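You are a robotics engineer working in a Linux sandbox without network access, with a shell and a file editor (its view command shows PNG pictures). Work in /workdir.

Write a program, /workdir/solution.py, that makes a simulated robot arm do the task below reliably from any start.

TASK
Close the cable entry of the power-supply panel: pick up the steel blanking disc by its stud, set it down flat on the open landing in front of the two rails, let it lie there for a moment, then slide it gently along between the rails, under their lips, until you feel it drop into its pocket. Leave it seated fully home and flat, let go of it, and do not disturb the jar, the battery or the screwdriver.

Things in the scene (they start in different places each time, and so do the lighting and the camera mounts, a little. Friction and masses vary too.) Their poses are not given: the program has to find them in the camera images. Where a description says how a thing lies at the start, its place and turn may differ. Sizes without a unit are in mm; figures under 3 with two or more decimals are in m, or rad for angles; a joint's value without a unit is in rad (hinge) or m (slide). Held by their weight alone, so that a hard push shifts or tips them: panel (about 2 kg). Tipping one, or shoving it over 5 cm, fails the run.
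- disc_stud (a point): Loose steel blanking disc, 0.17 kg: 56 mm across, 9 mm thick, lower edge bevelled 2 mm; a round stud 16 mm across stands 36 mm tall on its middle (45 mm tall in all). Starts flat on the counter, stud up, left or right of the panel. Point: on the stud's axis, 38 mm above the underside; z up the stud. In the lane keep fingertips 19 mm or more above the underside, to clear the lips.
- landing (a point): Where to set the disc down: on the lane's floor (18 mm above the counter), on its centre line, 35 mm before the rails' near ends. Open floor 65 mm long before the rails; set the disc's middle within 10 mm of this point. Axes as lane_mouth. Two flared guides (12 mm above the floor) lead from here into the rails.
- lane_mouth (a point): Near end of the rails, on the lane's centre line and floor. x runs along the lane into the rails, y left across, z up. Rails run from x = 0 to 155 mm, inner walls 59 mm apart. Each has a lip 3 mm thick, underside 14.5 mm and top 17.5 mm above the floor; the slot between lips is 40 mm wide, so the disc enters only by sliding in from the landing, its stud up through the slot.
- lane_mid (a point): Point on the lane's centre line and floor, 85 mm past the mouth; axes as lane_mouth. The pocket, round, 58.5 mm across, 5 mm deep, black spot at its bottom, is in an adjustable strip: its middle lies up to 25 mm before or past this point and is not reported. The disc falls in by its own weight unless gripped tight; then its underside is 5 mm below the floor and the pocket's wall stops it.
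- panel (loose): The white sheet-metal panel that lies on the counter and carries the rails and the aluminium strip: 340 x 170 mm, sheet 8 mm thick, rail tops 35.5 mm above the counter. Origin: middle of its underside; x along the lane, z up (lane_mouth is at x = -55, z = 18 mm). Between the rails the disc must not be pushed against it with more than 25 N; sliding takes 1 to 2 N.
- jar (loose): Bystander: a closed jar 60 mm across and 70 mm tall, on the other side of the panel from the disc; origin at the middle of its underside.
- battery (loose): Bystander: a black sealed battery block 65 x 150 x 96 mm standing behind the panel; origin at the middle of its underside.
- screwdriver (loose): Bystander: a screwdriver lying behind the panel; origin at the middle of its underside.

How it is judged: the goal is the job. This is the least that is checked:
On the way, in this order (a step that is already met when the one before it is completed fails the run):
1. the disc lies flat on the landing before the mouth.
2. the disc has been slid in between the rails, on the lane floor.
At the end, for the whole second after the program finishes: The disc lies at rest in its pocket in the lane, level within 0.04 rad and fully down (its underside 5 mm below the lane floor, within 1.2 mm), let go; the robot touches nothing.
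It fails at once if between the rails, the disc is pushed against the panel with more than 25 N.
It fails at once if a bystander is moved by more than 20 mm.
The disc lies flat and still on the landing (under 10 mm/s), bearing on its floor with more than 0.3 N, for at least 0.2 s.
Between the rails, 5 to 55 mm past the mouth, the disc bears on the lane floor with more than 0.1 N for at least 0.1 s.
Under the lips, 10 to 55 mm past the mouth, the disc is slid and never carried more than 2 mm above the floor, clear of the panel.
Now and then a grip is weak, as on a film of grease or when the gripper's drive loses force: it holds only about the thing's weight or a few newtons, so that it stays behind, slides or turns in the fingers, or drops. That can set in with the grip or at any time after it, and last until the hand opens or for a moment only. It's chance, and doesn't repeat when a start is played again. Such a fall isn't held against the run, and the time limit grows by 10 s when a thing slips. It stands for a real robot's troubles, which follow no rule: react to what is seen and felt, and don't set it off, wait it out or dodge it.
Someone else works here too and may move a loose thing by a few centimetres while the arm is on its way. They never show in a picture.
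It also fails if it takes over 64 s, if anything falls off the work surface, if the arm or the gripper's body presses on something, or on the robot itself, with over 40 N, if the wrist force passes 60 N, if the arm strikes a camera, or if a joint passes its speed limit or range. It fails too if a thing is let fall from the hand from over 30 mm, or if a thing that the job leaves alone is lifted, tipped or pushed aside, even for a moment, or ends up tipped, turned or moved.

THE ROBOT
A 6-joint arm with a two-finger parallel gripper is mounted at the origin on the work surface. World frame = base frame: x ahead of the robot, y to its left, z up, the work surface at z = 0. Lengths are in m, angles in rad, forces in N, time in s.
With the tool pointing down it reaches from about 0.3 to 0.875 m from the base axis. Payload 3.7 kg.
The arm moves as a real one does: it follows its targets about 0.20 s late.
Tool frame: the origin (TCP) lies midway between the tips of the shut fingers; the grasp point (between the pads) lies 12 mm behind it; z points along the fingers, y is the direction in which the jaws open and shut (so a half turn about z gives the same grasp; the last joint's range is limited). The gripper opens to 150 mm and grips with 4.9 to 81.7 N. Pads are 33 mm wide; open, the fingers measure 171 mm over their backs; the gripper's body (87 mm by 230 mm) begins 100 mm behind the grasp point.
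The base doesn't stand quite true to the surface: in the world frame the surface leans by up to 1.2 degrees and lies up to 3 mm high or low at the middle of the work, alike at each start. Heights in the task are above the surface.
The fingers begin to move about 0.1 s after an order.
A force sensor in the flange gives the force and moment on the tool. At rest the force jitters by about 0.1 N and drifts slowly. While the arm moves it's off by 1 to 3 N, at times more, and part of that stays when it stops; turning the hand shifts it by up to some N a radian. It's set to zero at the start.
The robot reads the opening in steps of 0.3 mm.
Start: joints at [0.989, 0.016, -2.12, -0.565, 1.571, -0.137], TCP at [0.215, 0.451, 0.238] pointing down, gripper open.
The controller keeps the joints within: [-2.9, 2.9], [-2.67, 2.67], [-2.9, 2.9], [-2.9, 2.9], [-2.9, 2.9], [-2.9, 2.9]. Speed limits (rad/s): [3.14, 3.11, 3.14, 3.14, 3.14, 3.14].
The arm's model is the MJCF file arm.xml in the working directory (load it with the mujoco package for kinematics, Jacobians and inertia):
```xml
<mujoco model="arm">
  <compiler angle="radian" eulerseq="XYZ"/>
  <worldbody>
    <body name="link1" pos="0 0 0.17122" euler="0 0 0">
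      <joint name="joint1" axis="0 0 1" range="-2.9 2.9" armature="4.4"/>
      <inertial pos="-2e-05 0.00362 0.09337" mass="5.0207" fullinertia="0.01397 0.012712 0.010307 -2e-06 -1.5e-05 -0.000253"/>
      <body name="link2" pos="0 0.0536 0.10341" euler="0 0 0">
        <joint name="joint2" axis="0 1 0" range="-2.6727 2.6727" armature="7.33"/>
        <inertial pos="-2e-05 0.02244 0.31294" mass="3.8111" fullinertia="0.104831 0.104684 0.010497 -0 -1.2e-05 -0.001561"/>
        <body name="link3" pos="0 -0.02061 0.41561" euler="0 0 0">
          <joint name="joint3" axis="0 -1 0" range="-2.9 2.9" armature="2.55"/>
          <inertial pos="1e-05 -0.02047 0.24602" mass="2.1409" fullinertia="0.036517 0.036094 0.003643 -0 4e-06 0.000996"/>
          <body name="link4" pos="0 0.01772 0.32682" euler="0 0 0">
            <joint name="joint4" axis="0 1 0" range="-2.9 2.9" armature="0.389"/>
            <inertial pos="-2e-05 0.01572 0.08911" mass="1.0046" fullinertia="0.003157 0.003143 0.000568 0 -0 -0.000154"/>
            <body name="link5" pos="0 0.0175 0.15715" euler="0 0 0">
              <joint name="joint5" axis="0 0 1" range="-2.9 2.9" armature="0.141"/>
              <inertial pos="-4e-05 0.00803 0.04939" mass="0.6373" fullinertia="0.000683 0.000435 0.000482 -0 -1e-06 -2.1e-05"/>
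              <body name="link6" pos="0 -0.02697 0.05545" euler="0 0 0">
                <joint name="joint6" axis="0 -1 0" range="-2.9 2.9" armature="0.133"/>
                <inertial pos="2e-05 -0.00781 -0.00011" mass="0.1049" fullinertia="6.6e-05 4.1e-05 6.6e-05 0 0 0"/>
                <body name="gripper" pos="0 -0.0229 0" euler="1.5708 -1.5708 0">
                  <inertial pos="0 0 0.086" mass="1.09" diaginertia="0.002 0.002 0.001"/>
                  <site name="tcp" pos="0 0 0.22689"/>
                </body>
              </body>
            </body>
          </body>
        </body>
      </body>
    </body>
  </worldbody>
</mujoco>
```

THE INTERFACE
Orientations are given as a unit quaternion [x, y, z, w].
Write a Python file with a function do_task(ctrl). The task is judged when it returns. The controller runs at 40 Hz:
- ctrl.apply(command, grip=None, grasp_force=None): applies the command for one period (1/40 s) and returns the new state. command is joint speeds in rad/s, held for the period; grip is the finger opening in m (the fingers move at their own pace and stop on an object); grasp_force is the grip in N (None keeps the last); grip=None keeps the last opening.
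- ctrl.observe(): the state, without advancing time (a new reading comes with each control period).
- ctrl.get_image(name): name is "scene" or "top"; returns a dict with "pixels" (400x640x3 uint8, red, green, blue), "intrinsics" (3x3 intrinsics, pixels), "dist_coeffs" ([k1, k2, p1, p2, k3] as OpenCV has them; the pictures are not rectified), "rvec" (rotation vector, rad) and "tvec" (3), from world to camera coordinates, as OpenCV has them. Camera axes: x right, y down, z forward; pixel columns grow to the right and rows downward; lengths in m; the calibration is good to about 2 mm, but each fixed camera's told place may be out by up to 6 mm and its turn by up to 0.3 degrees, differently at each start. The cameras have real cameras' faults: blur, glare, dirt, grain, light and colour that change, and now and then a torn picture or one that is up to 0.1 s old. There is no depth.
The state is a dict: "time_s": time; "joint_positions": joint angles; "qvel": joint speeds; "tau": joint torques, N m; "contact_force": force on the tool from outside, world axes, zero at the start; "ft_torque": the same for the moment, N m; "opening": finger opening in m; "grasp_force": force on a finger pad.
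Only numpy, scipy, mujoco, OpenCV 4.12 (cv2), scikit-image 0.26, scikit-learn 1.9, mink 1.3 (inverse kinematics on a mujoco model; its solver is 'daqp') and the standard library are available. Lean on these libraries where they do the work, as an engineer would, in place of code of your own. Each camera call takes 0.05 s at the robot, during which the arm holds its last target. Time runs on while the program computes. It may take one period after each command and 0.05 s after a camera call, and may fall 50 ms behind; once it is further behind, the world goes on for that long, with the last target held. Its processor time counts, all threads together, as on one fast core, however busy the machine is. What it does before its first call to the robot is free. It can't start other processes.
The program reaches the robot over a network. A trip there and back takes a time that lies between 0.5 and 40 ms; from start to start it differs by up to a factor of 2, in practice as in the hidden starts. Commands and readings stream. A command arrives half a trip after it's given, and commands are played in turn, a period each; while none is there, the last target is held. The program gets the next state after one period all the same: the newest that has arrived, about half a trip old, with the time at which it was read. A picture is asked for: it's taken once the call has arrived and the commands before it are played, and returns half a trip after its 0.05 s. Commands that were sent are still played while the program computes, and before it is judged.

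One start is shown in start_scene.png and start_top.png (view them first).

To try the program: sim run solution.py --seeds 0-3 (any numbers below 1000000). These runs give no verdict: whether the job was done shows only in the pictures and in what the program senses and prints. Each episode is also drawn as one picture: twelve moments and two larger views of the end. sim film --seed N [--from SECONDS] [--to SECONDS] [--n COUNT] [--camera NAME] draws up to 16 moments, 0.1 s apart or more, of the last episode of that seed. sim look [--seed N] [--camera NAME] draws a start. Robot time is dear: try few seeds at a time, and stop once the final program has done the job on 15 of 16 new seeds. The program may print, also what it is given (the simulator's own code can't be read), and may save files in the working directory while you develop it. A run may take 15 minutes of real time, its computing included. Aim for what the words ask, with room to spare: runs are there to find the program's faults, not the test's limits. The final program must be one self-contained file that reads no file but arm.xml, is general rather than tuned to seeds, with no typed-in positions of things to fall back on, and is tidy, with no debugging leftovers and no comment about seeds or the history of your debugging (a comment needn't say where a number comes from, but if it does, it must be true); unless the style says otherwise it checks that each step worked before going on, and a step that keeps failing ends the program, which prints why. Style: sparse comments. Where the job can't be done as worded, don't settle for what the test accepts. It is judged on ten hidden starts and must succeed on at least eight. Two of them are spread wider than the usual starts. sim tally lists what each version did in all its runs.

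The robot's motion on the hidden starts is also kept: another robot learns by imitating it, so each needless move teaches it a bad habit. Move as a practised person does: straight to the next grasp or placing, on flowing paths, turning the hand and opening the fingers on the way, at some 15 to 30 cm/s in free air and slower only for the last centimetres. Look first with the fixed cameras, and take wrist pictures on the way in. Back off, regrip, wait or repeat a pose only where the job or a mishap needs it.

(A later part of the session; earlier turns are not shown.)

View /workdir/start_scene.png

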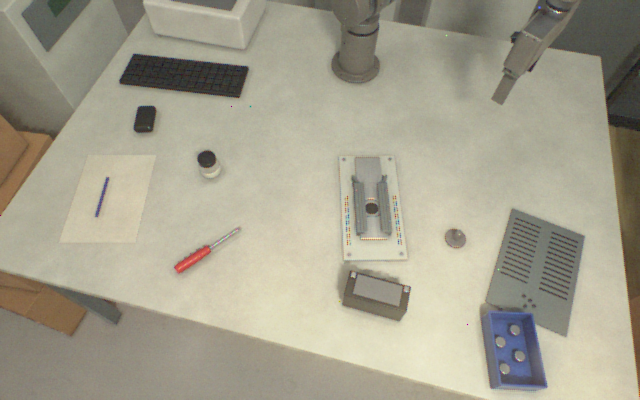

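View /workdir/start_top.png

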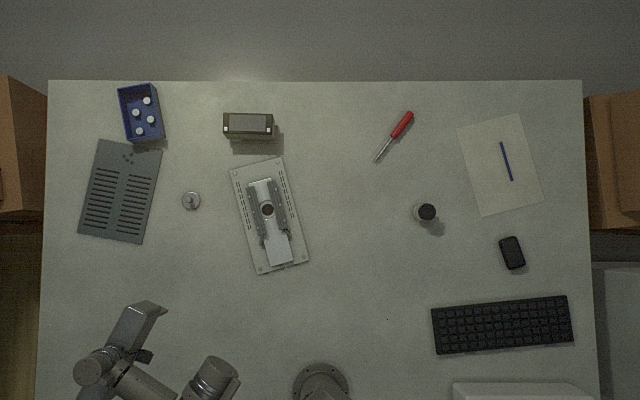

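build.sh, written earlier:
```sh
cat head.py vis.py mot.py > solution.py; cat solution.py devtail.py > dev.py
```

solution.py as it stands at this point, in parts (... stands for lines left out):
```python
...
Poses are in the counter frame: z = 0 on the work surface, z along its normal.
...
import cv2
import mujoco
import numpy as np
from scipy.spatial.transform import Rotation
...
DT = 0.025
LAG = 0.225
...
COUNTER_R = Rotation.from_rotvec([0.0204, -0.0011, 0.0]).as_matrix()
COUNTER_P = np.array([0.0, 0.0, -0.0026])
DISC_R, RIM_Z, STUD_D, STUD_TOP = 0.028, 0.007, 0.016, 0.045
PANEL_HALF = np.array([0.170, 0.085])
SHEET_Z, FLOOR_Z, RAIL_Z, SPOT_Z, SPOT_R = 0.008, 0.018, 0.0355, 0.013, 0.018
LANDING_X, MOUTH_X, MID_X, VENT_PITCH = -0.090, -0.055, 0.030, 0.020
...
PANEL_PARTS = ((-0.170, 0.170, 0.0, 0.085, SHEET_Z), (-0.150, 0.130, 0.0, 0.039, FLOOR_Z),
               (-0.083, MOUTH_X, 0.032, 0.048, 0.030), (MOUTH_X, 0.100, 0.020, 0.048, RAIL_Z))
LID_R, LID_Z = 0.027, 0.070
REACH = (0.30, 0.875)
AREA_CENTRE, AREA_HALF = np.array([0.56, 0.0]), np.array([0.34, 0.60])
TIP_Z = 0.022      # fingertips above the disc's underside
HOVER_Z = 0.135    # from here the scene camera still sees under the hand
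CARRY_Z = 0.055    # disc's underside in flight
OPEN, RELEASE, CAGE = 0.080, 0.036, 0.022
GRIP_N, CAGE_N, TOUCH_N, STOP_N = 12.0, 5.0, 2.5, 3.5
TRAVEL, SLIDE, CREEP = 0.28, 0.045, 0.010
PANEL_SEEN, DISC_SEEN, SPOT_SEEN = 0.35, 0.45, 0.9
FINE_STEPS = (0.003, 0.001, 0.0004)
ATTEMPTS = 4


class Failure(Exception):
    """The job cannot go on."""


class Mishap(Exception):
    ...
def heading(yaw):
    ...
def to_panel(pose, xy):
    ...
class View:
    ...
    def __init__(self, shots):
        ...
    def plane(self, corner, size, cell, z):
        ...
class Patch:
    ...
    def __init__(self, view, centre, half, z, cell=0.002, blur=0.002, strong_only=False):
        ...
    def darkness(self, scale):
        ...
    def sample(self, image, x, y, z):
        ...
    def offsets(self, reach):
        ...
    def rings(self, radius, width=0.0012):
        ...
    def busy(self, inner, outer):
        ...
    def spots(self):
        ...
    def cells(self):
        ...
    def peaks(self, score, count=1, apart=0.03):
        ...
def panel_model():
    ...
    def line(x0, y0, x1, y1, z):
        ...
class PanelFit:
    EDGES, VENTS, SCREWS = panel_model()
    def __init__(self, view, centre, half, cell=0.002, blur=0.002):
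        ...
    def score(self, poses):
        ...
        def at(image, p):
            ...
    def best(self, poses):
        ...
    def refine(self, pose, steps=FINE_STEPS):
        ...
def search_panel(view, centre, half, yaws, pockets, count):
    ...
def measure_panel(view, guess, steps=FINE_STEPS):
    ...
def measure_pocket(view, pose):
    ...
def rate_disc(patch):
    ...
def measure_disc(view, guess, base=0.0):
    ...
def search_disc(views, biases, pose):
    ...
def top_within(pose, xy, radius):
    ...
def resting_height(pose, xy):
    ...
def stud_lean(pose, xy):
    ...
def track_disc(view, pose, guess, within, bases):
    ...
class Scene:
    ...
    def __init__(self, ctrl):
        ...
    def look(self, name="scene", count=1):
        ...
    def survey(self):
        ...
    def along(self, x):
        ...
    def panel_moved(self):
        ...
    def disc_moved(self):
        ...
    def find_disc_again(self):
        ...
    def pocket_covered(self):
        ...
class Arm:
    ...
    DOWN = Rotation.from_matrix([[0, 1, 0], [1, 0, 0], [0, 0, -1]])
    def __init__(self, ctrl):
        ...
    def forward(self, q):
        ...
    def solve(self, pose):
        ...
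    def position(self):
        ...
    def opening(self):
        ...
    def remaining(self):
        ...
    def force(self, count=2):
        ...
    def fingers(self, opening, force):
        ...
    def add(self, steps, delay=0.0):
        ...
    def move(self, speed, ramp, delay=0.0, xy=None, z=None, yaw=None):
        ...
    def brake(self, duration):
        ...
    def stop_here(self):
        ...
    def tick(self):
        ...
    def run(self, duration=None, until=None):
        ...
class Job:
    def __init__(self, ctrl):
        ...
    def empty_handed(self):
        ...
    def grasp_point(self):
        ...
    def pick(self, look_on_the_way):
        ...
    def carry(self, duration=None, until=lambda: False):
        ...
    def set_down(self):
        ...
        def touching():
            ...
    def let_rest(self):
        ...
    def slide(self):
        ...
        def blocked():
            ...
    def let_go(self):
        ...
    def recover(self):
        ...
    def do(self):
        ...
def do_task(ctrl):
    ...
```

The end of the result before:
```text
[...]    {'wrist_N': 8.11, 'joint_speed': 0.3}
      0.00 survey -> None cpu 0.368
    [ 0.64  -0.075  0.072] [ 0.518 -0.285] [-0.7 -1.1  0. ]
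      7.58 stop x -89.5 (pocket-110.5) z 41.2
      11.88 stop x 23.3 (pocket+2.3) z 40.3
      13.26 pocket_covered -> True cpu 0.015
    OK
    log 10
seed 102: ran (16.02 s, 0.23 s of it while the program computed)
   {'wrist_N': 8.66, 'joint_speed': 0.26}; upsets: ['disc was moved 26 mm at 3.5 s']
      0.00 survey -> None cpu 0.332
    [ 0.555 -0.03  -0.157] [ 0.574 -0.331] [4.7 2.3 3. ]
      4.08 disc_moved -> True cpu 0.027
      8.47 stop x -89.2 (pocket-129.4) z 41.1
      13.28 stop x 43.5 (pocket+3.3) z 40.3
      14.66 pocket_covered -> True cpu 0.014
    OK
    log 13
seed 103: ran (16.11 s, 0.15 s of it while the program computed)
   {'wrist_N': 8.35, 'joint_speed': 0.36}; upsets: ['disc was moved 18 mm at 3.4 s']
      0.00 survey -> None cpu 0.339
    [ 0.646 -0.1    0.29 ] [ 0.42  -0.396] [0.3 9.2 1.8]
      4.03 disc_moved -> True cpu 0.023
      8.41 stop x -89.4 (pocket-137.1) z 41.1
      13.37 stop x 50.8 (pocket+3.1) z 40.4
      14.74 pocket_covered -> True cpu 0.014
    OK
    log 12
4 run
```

```bash
cd /workdir; sed -i 's/ATTEMPTS = 4/ATTEMPTS = 5/' head.py; sh build.sh; cat solution.py | sed -n '1,60p;235,520p'; python -m pyflakes solution.py 2>&1 | head
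```

```bash
cd /workdir; sim run solution.py --seeds 200-207 | sed 's/peaks.*limit)://' | grep -v printed
```

```text
"""Seat the blanking disc in the pocket of the power-supply panel.

The jaws close along the lane. After the set-down they open a little and push the stud loosely, so
the guides centre the disc and it falls into the pocket by its own weight.
Poses are in the counter frame: z = 0 on the work surface, z along its normal.
"""
import cv2
import mujoco
import numpy as np
from scipy.spatial.transform import Rotation

cv2.setNumThreads(1)

DT = 0.025
LAG = 0.225

# The surface in the base frame, measured by touch: z = -0.0026 + 0.0011 x + 0.0204 y.
COUNTER_R = Rotation.from_rotvec([0.0204, -0.0011, 0.0]).as_matrix()
COUNTER_P = np.array([0.0, 0.0, -0.0026])

DISC_R, RIM_Z, STUD_D, STUD_TOP = 0.028, 0.007, 0.016, 0.045
PANEL_HALF = np.array([0.170, 0.085])
SHEET_Z, FLOOR_Z, RAIL_Z, SPOT_Z, SPOT_R = 0.008, 0.018, 0.0355, 0.013, 0.018
LANDING_X, MOUTH_X, MID_X, VENT_PITCH = -0.090, -0.055, 0.030, 0.020
# Sheet, strip, guides, rails: x from, x to, |y| from, |y| to, top.
PANEL_PARTS = ((-0.170, 0.170, 0.0, 0.085, SHEET_Z), (-0.150, 0.130, 0.0, 0.039, FLOOR_Z),
               (-0.083, MOUTH_X, 0.032, 0.048, 0.030), (MOUTH_X, 0.100, 0.020, 0.048, RAIL_Z))
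LID_R, LID_Z = 0.027, 0.070
REACH = (0.30, 0.875)
AREA_CENTRE, AREA_HALF = np.array([0.56, 0.0]), np.array([0.34, 0.60])

TIP_Z = 0.022      # fingertips above the disc's underside
HOVER_Z = 0.135    # from here the scene camera still sees under the hand
CARRY_Z = 0.055    # disc's underside in flight
OPEN, RELEASE, CAGE = 0.080, 0.036, 0.022
GRIP_N, CAGE_N, TOUCH_N, STOP_N = 12.0, 5.0, 2.5, 3.5
TRAVEL, SLIDE, CREEP = 0.28, 0.045, 0.010
PANEL_SEEN, DISC_SEEN, SPOT_SEEN = 0.35, 0.45, 0.9
FINE_STEPS = (0.003, 0.001, 0.0004)
ATTEMPTS = 5


class Failure(Exception):
    """The job cannot go on."""


class Mishap(Exception):
    """A step went wrong; the disc is to be fetched again."""


def heading(yaw):
    return np.array([np.cos(yaw), np.sin(yaw)])


def to_panel(pose, xy):
    c, s = heading(pose[2])
    return (xy - pose[:2]) @ np.array([[c, -s], [s, c]])


# ---------------------------------------------------------------- vision
    near = np.linalg.norm(rim.cells() - guess, axis=-1) < 0.011
    return rim.peaks(np.where(near, score, -9))[0][0]


def search_disc(views, biases, pose):
    """The circle beside the panel on which the cameras agree at the disc's height, not the lid's."""
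    centre, half, cell = AREA_CENTRE, AREA_HALF, 0.003
    slack = np.ones((3, 3), np.uint8)
    discs, lids = [], []
    for name, view in views.items():
        patch, lid = (Patch(view, centre - biases[name][:2], half, z, cell) for z in (RIM_Z, LID_Z))
        discs.append(cv2.dilate(rate_disc(patch), slack) - patch.busy(0.042, 0.056))
        lids.append(cv2.dilate(lid.rings(LID_R), slack))
    patch.corner = centre - half
    cells = patch.cells()
    disc, lid = (np.mean(maps, 0) + np.min(maps, 0) for maps in (discs, lids))
    radius = np.linalg.norm(cells, axis=-1)
    free = (np.abs(to_panel(pose, cells)) > PANEL_HALF + 0.015).any(-1)
    free &= (radius > REACH[0]) & (radius < REACH[1])
    lid_near = cv2.dilate(lid, np.ones((13, 13), np.uint8))
    return patch.peaks(np.where(free, disc - np.maximum(lid_near - 0.7 * disc, 0), -9))[0]


def top_within(pose, xy, radius):
    """Height of the highest part of the panel within the radius."""
    x, y = np.moveaxis(to_panel(pose, xy), -1, 0)
    top = np.zeros_like(x)
    for x0, x1, y0, y1, z in PANEL_PARTS:
        dx, dy = x - np.clip(x, x0, x1), np.abs(y) - np.clip(np.abs(y), y0, y1)
        top = np.where(np.hypot(dx, dy) <= radius, z, top)
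    return top


def resting_height(pose, xy):
    """Height of the disc's underside at its middle, allowing for it to lean across a step."""
    return (top_within(pose, xy, 0.023) + top_within(pose, xy, 0.0)) / 2


def stud_lean(pose, xy):
    """How far the stud stands off the middle of a disc that leans across a step."""
    around = heading(np.arange(16) * np.pi / 8).T
    uphill = top_within(pose, xy + 0.023 * around, 0.0) @ around
    rise = top_within(pose, xy, 0.023) - top_within(pose, xy, 0.0)
    return -0.4 * rise * uphill / (np.linalg.norm(uphill) + 0.001)


def track_disc(view, pose, guess, within, bases):
    """The disc near the guess, lying at one of the given heights."""
    found = []
    for base in bases:
        patch = Patch(view, guess, within + 0.06, base + RIM_Z, cell=0.0025)
        cells = patch.cells()
        possible = np.linalg.norm(cells - guess, axis=-1) < within
        possible &= np.abs(resting_height(pose, cells) - base) < 0.007
        possible &= (np.abs(to_panel(pose, cells) - [MID_X, 0]) > [0.05, 0.03]).any(-1)
        score = rate_disc(patch) - 0.3 * patch.busy(0.042, 0.056)
        found.append((*patch.peaks(np.where(possible, score, -9))[0], base))
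    xy, score, base = max(found, key=lambda f: f[1])
    return measure_disc(view, xy, base), score


class Scene:
    """Fused poses of panel and disc. Each camera's offset from them is kept for later looks."""

    def __init__(self, ctrl):
        self.ctrl = ctrl
        for _ in range(3):
            problem = self.survey()
            if not problem:
                return
        raise Failure(problem)

    def look(self, name="scene", count=1):
        return View([self.ctrl.get_image(name) for _ in range(count)])

    def survey(self):
        views = {name: self.look(name, 3) for name in ("top", "scene")}
        yaws, pockets = np.arange(-1.4, 1.4, 0.04), MID_X + np.linspace(-0.027, 0.027, 13)
        fits = {name: measure_panel(view, search_panel(view, AREA_CENTRE, AREA_HALF, yaws, pockets, 5))
                for name, view in views.items()}
        lead = max(fits.values(), key=lambda f: f[1])[0]
        for name, view in views.items():
            if np.linalg.norm((fits[name][0] - lead) * [1, 1, 0.3]) > 0.025:
                fits[name] = measure_panel(view, lead, (0.006, *FINE_STEPS))
        views = {name: view for name, view in views.items() if fits[name][1] > PANEL_SEEN}
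        if not views:
            return "the panel is not to be seen"
        self.panel = np.mean([fits[name][0] for name in views], 0)
        biases = {name: self.panel - fits[name][0] for name in views}
        self.bias = biases.get("scene", np.zeros(3))

        self.pocket, score = max((measure_pocket(view, fits[name][0]) for name, view in views.items()),
                                 key=lambda f: f[1])
        if score < SPOT_SEEN:
            return "the pocket is not to be seen"

        guess, score = search_disc(views, biases, self.panel)
        if score < 1.5 * DISC_SEEN:
            return "the disc is not to be seen"
        self.disc = np.mean([measure_disc(view, guess - biases[name][:2]) + biases[name][:2]
                             for name, view in views.items()], 0)
        return None

    def along(self, x):
        return self.panel[:2] + x * heading(self.panel[2])

    def panel_moved(self):
        view, last = self.look(), self.panel - self.bias
        yaws = last[2] + np.arange(-0.32, 0.33, 0.02)
        guess = search_panel(view, last[:2], 0.26, yaws, [self.pocket], 3)
        fit = PanelFit(view, guess[:2], 0.21)
        pose, score = fit.refine(guess)
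        if score < max(PANEL_SEEN, fit.refine(last, (0.0007,))[1] + 0.08):
            return False
        self.panel = pose + self.bias
        return True

    def disc_moved(self):
        offset = self.bias[:2]
        xy, score = track_disc(self.look(), self.panel - self.bias, self.disc - offset, 0.08, [0.0])
        if score < DISC_SEEN or np.linalg.norm(xy + offset - self.disc) < 0.007:
            return False
        self.disc = xy + offset
        return True

    def find_disc_again(self):
        view, offset = self.look(count=3), self.bias[:2]
        for within in (0.09, 0.18):
            xy, score = track_disc(view, self.panel - self.bias, self.disc - offset, within,
                                   np.arange(0.0, RAIL_Z, 0.008))
            if score > DISC_SEEN:
                self.disc = xy + offset
                return True
        return False

    def pocket_covered(self):
        return measure_pocket(self.look(), self.panel - self.bias)[1] < SPOT_SEEN


# ---------------------------------------------------------------- motion

class Arm:
    """Plays a sum of overlapping smooth moves. A pose is x, y, z, jaw heading, pitch, roll."""

    DOWN = Rotation.from_matrix([[0, 1, 0], [1, 0, 0], [0, 0, -1]])

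    def __init__(self, ctrl):
        self.model = mujoco.MjModel.from_xml_path("arm.xml")
        self.data = mujoco.MjData(self.model)
        self.ctrl, self.state = ctrl, ctrl.observe()
        self.q = np.array(self.state["joint_positions"])
        position, turn = self.forward(self.q)
        self.pose = np.r_[position, (turn * self.DOWN.inv()).as_euler("ZYX")]
        self.plan, self.last_step = np.zeros((0, 6)), np.zeros(6)
        self.grip, self.grip_force = self.state["opening"], GRIP_N
        self.forces = [np.zeros(3)]

    def forward(self, q):
        self.data.qpos[:] = q
        mujoco.mj_kinematics(self.model, self.data)
        return ((self.data.site_xpos[0] - COUNTER_P) @ COUNTER_R,
                Rotation.from_matrix(COUNTER_R.T @ self.data.site_xmat[0].reshape(3, 3)))

    def solve(self, pose):
        q, jacobian = self.q.copy(), np.zeros((6, 6))
        wanted = Rotation.from_euler("ZYX", pose[3:]) * self.DOWN
        for _ in range(2):
            position, turn = self.forward(q)
            mujoco.mj_comPos(self.model, self.data)
            mujoco.mj_jacSite(self.model, self.data, jacobian[:3], jacobian[3:], 0)
            error = np.r_[COUNTER_R @ (pose[:3] - position),
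                          COUNTER_R @ (wanted * turn.inv()).as_rotvec()]
            q += np.linalg.solve(jacobian.T @ jacobian + 1e-5 * np.eye(6), jacobian.T @ error)
        return q

    @property
    def position(self):
        return self.forward(self.state["joint_positions"])[0]

    @property
    def opening(self):
        return self.state["opening"]

    @property
    def remaining(self):
        return len(self.plan) * DT

    def force(self, count=2):
        return np.mean(self.forces[-count:], 0)

    def fingers(self, opening, force):
        self.grip, self.grip_force = opening, force

    def add(self, steps, delay=0.0):
        start = max(int(round(delay / DT)), 0)
        missing = max(start + len(steps) - len(self.plan), 0)
        self.plan = np.vstack([self.plan, np.zeros((missing, 6))])
        self.plan[start:start + len(steps)] += steps

    def move(self, speed, ramp, delay=0.0, xy=None, z=None, yaw=None):
        end = self.pose + self.plan.sum(0)
        goal = end.copy()
        if xy is not None:
            goal[:2] = xy
        if z is not None:
            goal[2] = z
        if yaw is not None:
            goal[3:] = yaw, 0, 0
        delta = goal - end
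        cruise = max(np.linalg.norm(delta[:3]) / speed, abs(delta[3]) / 1.2, DT)
        profile = np.convolve(np.ones(int(np.ceil(cruise / DT))), np.hanning(int(ramp / DT) + 2)[1:-1])
        self.add(np.outer(profile / profile.sum(), delta), delay)

    def brake(self, duration):
        self.plan = np.outer(np.linspace(1, 0, int(duration / DT) + 2)[1:-1], self.last_step)

    def stop_here(self):
        """Take back the part of the move that the arm has not yet made."""
        self.plan = np.zeros((0, 6))
        here = self.position
        self.move(0.1, 2 * DT, xy=here[:2], z=here[2])

    def tick(self):
        self.last_step = self.plan[0] if len(self.plan) else np.zeros(6)
        self.plan = self.plan[1:]
        self.pose = self.pose + self.last_step
        q = self.solve(self.pose)
        if np.any(np.abs(q) > self.model.jnt_range[:, 1] - 0.02) or np.abs(q - self.q).max() > 2.8 * DT:
            raise Failure("the path is beyond the joints' limits")
        self.state = self.ctrl.apply((q - self.q) / DT, grip=self.grip, grasp_force=self.grip_force)
        self.q = q
        self.forces.append(self.state["contact_force"] @ COUNTER_R)

    def run(self, duration=None, until=None):
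        """Play the plan, or so many seconds of it. Returns whether the condition cut it short."""
        for _ in range(int(round((self.remaining if duration is None else duration) / DT))):
            self.tick()
            if until and until():
                return True
        return False


# ---------------------------------------------------------------- the job

class Job:
    def __init__(self, ctrl):
        self.arm = Arm(ctrl)
        self.scene = Scene(ctrl)
        self.hang = TIP_Z

    def empty_handed(self):
        return self.arm.opening < STUD_D - 0.003

    def grasp_point(self):
        panel, disc = self.scene.panel, self.scene.disc
        z = max(resting_height(panel, disc) + TIP_Z, top_within(panel, disc, 0.023) + 0.014,
                top_within(panel, disc, OPEN / 2 + 0.02) + 0.005)
        return disc + stud_lean(panel, disc), z

    def pick(self, look_on_the_way):
        arm, scene = self.arm, self.scene
        xy, z = self.grasp_point()
        arm.fingers(OPEN, GRIP_N)
        arm.move(TRAVEL, 0.6, xy=xy, z=HOVER_Z, yaw=scene.panel[2])
        lead = arm.remaining
        arm.move(0.17, 0.5, lead - 0.45, z=z)
        arm.run(lead - 0.15)
        if look_on_the_way and scene.disc_moved():
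            xy, z = self.grasp_point()
            arm.brake(0.15)
            arm.move(0.2, 0.35, xy=xy)
            arm.move(0.17, 0.5, arm.remaining - 0.45, z=z)
        free = arm.force(8)[2]
        if arm.run(arm.remaining - 0.1, lambda: arm.force()[2] - free > 8):
            arm.stop_here()
            raise Mishap("the fingers met something on the way down")
        arm.fingers(0.0, GRIP_N)
        arm.run()
        base = resting_height(scene.panel, scene.disc)
        scene.panel_moved()
        arm.run(1.0, lambda: self.empty_handed() or (
            arm.opening < STUD_D + 0.003 and arm.state["grasp_force"] > GRIP_N / 2))
        if abs(arm.opening - STUD_D) > 0.003:
            raise Mishap("the fingers did not close on the stud")
        self.hang = arm.position[2] - base
```

```text
seed 200: ran (16.77 s, 0.1 s of it while the program computed)
   {'wrist_N': 9.26, 'joint_speed': 0.26}
    The disc was felt to drop and is seen in its pocket.
seed 201: ran (15.69 s, 0.1 s of it while the program computed)
   {'wrist_N': 9.24, 'joint_speed': 0.26}
    The disc was felt to drop and is seen in its pocket.
seed 202: ran (14.56 s, 0.09 s of it while the program computed)
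   {'wrist_N': 9.68, 'joint_speed': 0.28}
    The disc was felt to drop and is seen in its pocket.
seed 203: ran (18.27 s, 0.09 s of it while the program computed)
   {'wrist_N': 9.5, 'joint_speed': 0.27}; upsets: ['disc was moved 23 mm at 3.1 s']
    Attempt 1: the disc slipped from the fingers.
    The disc was felt to drop and is seen in its pocket.
seed 204: ran (14.25 s, 0.08 s of it while the program computed)
   {'wrist_N': 9.18, 'joint_speed': 0.26}
    The disc was felt to drop and is seen in its pocket.
seed 205: ran (15.25 s, 0.07 s of it while the program computed)
   {'wrist_N': 8.23, 'joint_speed': 0.24}; upsets: ['disc was moved 21 mm at 2.9 s']
    The disc was felt to drop and is seen in its pocket.
seed 206: ran (14.83 s, 0.09 s of it while the program computed)
   {'wrist_N': 7.73, 'joint_speed': 0.22}; upsets: ['disc was moved 22 mm at 1.9 s']
    The disc was felt to drop and is seen in its pocket.
seed 207: ran (15.76 s, 0.09 s of it while the program computed)
   {'wrist_N': 10.16, 'joint_speed': 0.29}; upsets: ['disc was moved 16 mm at 2.8 s']
    The disc was felt to drop and is seen in its pocket.
seed 200 drawn, picture: /workdir/pics/film_59_200.png
seed 201 drawn, picture: /workdir/pics/film_59_201.png
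seed 202 drawn, picture: /workdir/pics/film_59_202.png
seed 203 drawn, picture: /workdir/pics/film_59_203.png
seed 204 drawn, picture: /workdir/pics/film_59_204.png
seed 205 drawn, picture: /workdir/pics/film_59_205.png
seed 206 drawn, picture: /workdir/pics/film_59_206.png
seed 207 drawn, picture: /workdir/pics/film_59_207.png
8 run
```

```bash
cd /workdir; sim run solution.py --seeds 208-215 | sed 's/peaks.*limit)://' | grep -v -E "printed|drawn"; python - <<'E'
import cv2,glob,numpy as np
T=[]
for s in range(200,216):
    im=cv2.imread(glob.glob(f'pics/film_*_{s}.png')[0])[675:,600:][130:400,110:460]
    im=cv2.resize(cv2.normalize(im,None,0,300,cv2.NORM_MINMAX),None,fx=1.4,fy=1.4,interpolation=cv2.INTER_CUBIC);cv2.putText(im,str(s),(4,22),0,.7,(0,0,255),2);T.append(im)
cv2.imwrite('a.png',np.vstack([np.hstack(T[i:i+4]) for i in range(0,16,4)]))
E
sim film --seed 203 --from 4.8 --to 12.5 --n 12 --camera scene; sim tally
```

View /workdir/a.png

View /workdir/pics/film_59_203.png

```text
seed 208: ran (15.87 s, 0.07 s of it while the program computed)
   {'wrist_N': 9.11, 'joint_speed': 0.35}
    The disc was felt to drop and is seen in its pocket.
seed 209: ran (18.42 s, 0.06 s of it while the program computed)
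   {'wrist_N': 9.36, 'joint_speed': 0.24}
    Attempt 1: the disc slipped from the fingers.
    The disc was felt to drop and is seen in its pocket.
seed 210: ran (14.29 s, 0.07 s of it while the program computed)
   {'wrist_N': 10.08, 'joint_speed': 0.32}; upsets: ['disc was moved 23 mm at 2.9 s']
    The disc was felt to drop and is seen in its pocket.
seed 211: ran (15.11 s, 0.17 s of it while the program computed)
   {'wrist_N': 8.93, 'joint_speed': 0.26}; upsets: ['disc was moved 22 mm at 2.1 s']
    The disc was felt to drop and is seen in its pocket.
seed 212: ran (17.45 s, 0.1 s of it while the program computed)
   {'wrist_N': 8.92, 'joint_speed': 0.32}
    Attempt 1: the disc slipped from the fingers.
    The disc was felt to drop and is seen in its pocket.
seed 213: ran (15.26 s, 0.08 s of it while the program computed)
   {'wrist_N': 13.88, 'joint_speed': 0.29}
    The disc was felt to drop and is seen in its pocket.
seed 214: ran (13.77 s, 0.1 s of it while the program computed)
   {'wrist_N': 9.37, 'joint_speed': 0.32}; upsets: ['disc was moved 24 mm at 1.9 s']
    The disc was felt to drop and is seen in its pocket.
seed 215: ran (14.04 s, 0.08 s of it while the program computed)
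   {'wrist_N': 8.24, 'joint_speed': 0.36}; upsets: ['disc was moved 25 mm at 1.4 s']
    The disc was felt to drop and is seen in its pocket.
8 run
picture: /workdir/pics/part_1_203.png
version 1, grab.py: 36 runs, on seeds 0-11,20-43; peak wrist force 0 N, highest fall 0 mm, largest shift of a thing to be left alone 0 mm
version 2, probe.py: 1 runs, on seeds 0; peak wrist force 34 N, highest fall 0 mm, largest shift of a thing to be left alone 0 mm
version 3, dev.py: 1 runs, on seeds 0; peak wrist force 8 N, highest fall 0 mm, largest shift of a thing to be left alone 0 mm
version 4, dev.py: 4 runs, on seeds 1-4; peak wrist force 10 N, highest fall 0 mm, largest shift of a thing to be left alone 0 mm
version 5, dev2.py: 1 runs, on seeds 5; peak wrist force 8 N, highest fall 7 mm, largest shift of a thing to be left alone 0 mm
version 6, dev2.py: 1 runs, on seeds 6; peak wrist force 8 N, highest fall 24 mm, largest shift of a thing to be left alone 0 mm
version 7, dev2.py: 1 runs, on seeds 7; peak wrist force 9 N, highest fall 4 mm, largest shift of a thing to be left alone 0 mm
version 8, dev2.py: 1 runs, on seeds 8; peak wrist force 9 N, highest fall 10 mm, largest shift of a thing to be left alone 0 mm
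version 9, dev2.py: 1 runs, on seeds 11; peak wrist force 46 N, highest fall 24 mm, largest shift of a thing to be left alone 0 mm
version 10, dev.py: 4 runs, on seeds 100-103; peak wrist force 9 N, highest fall 0 mm, largest shift of a thing to be left alone 0 mm
version 11, solution.py as it stands: 16 runs, on seeds 200-215; peak wrist force 14 N, highest fall 0 mm, largest shift of a thing to be left alone 0 mm
```

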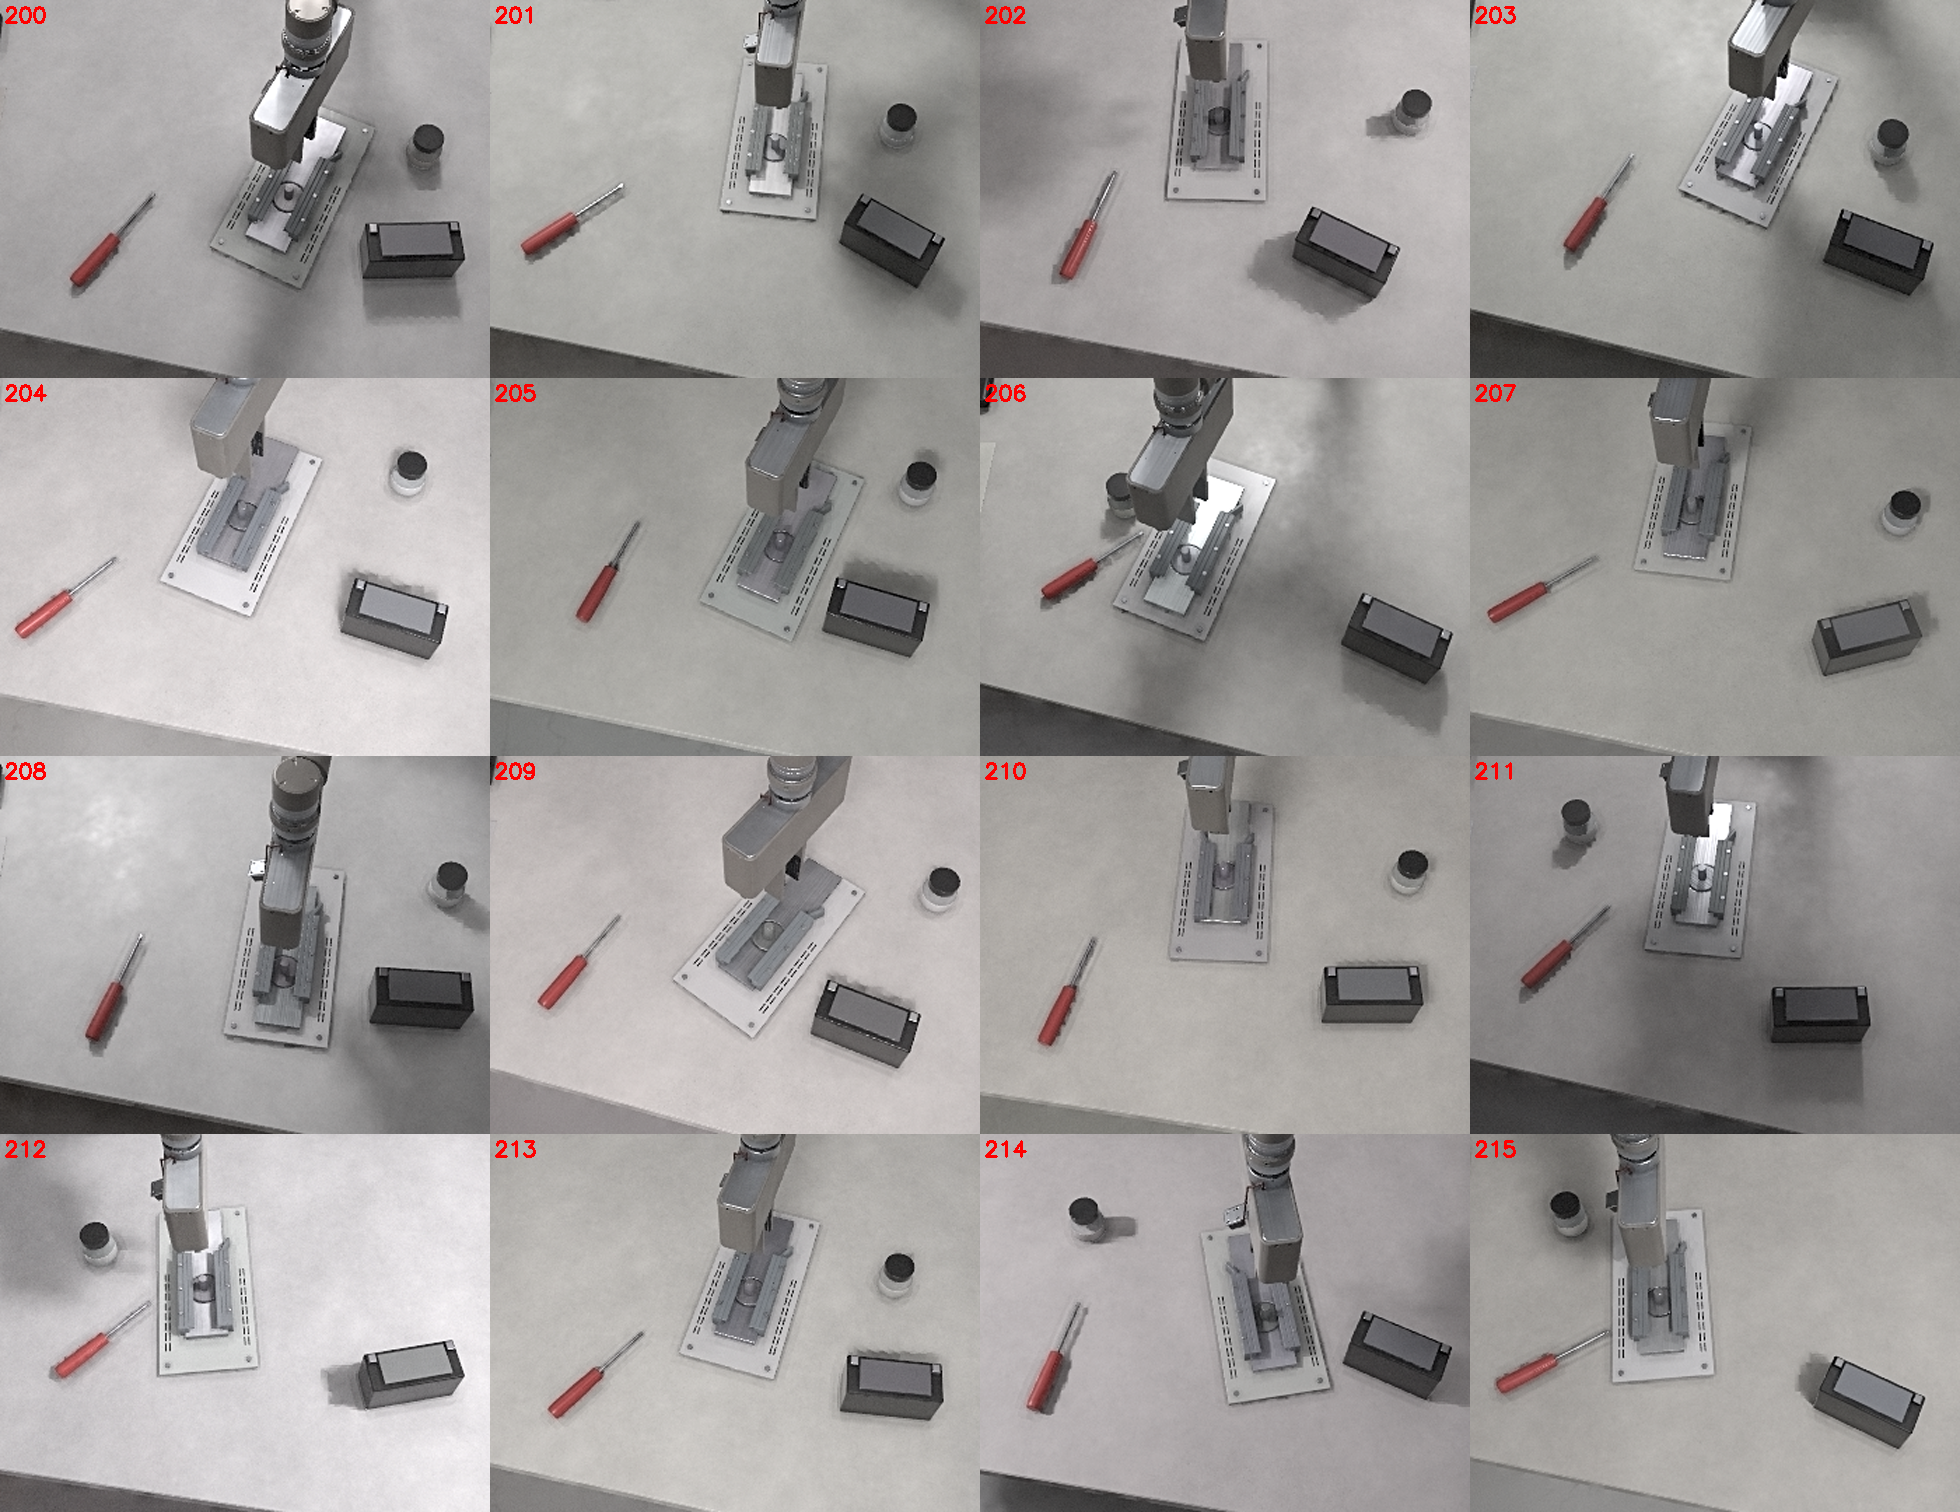

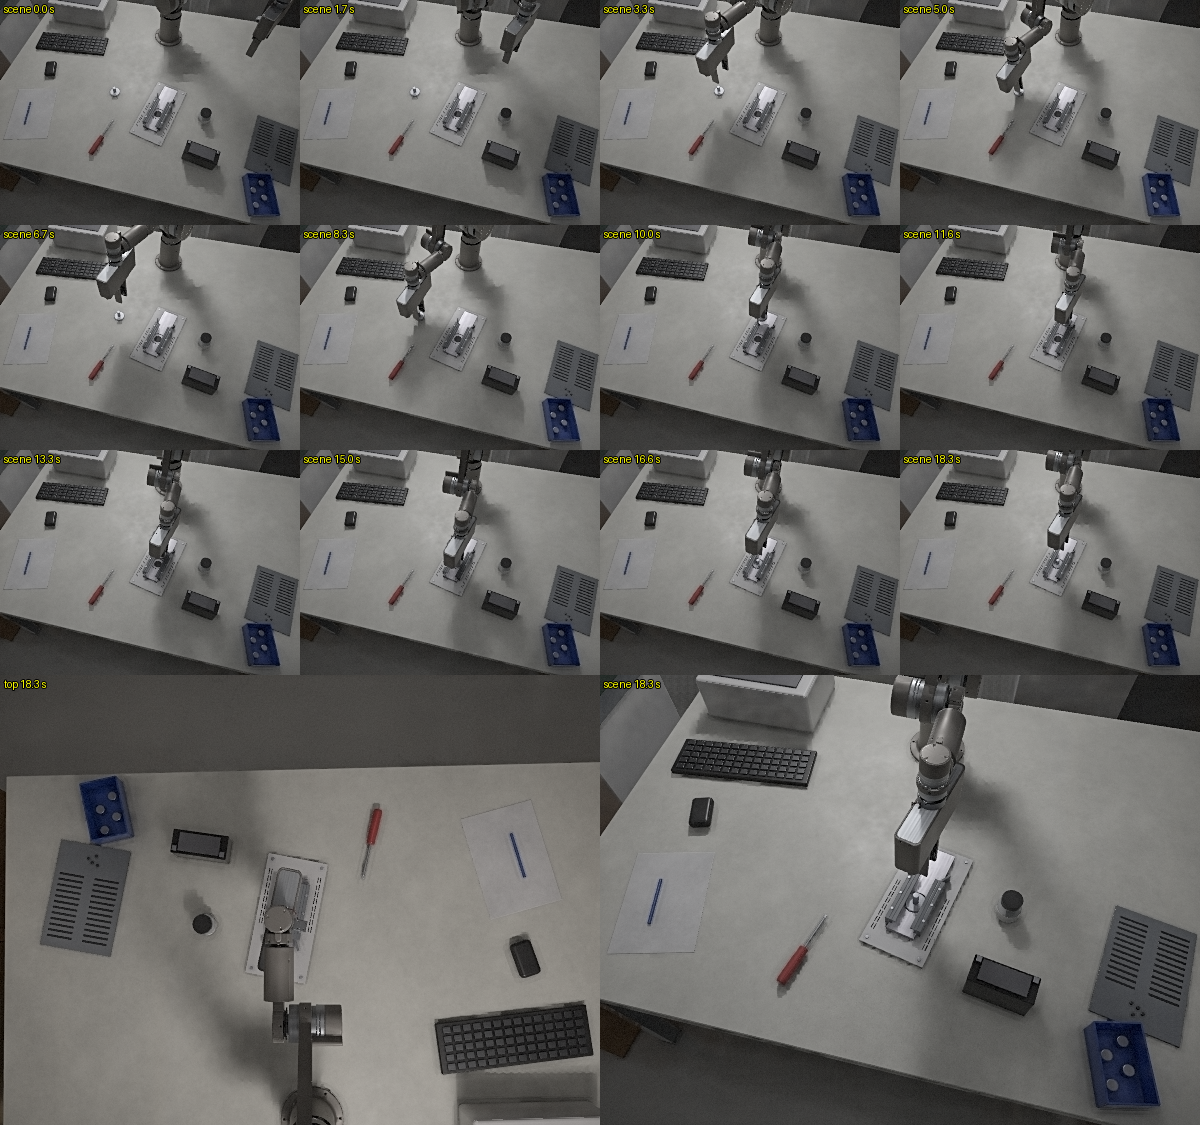

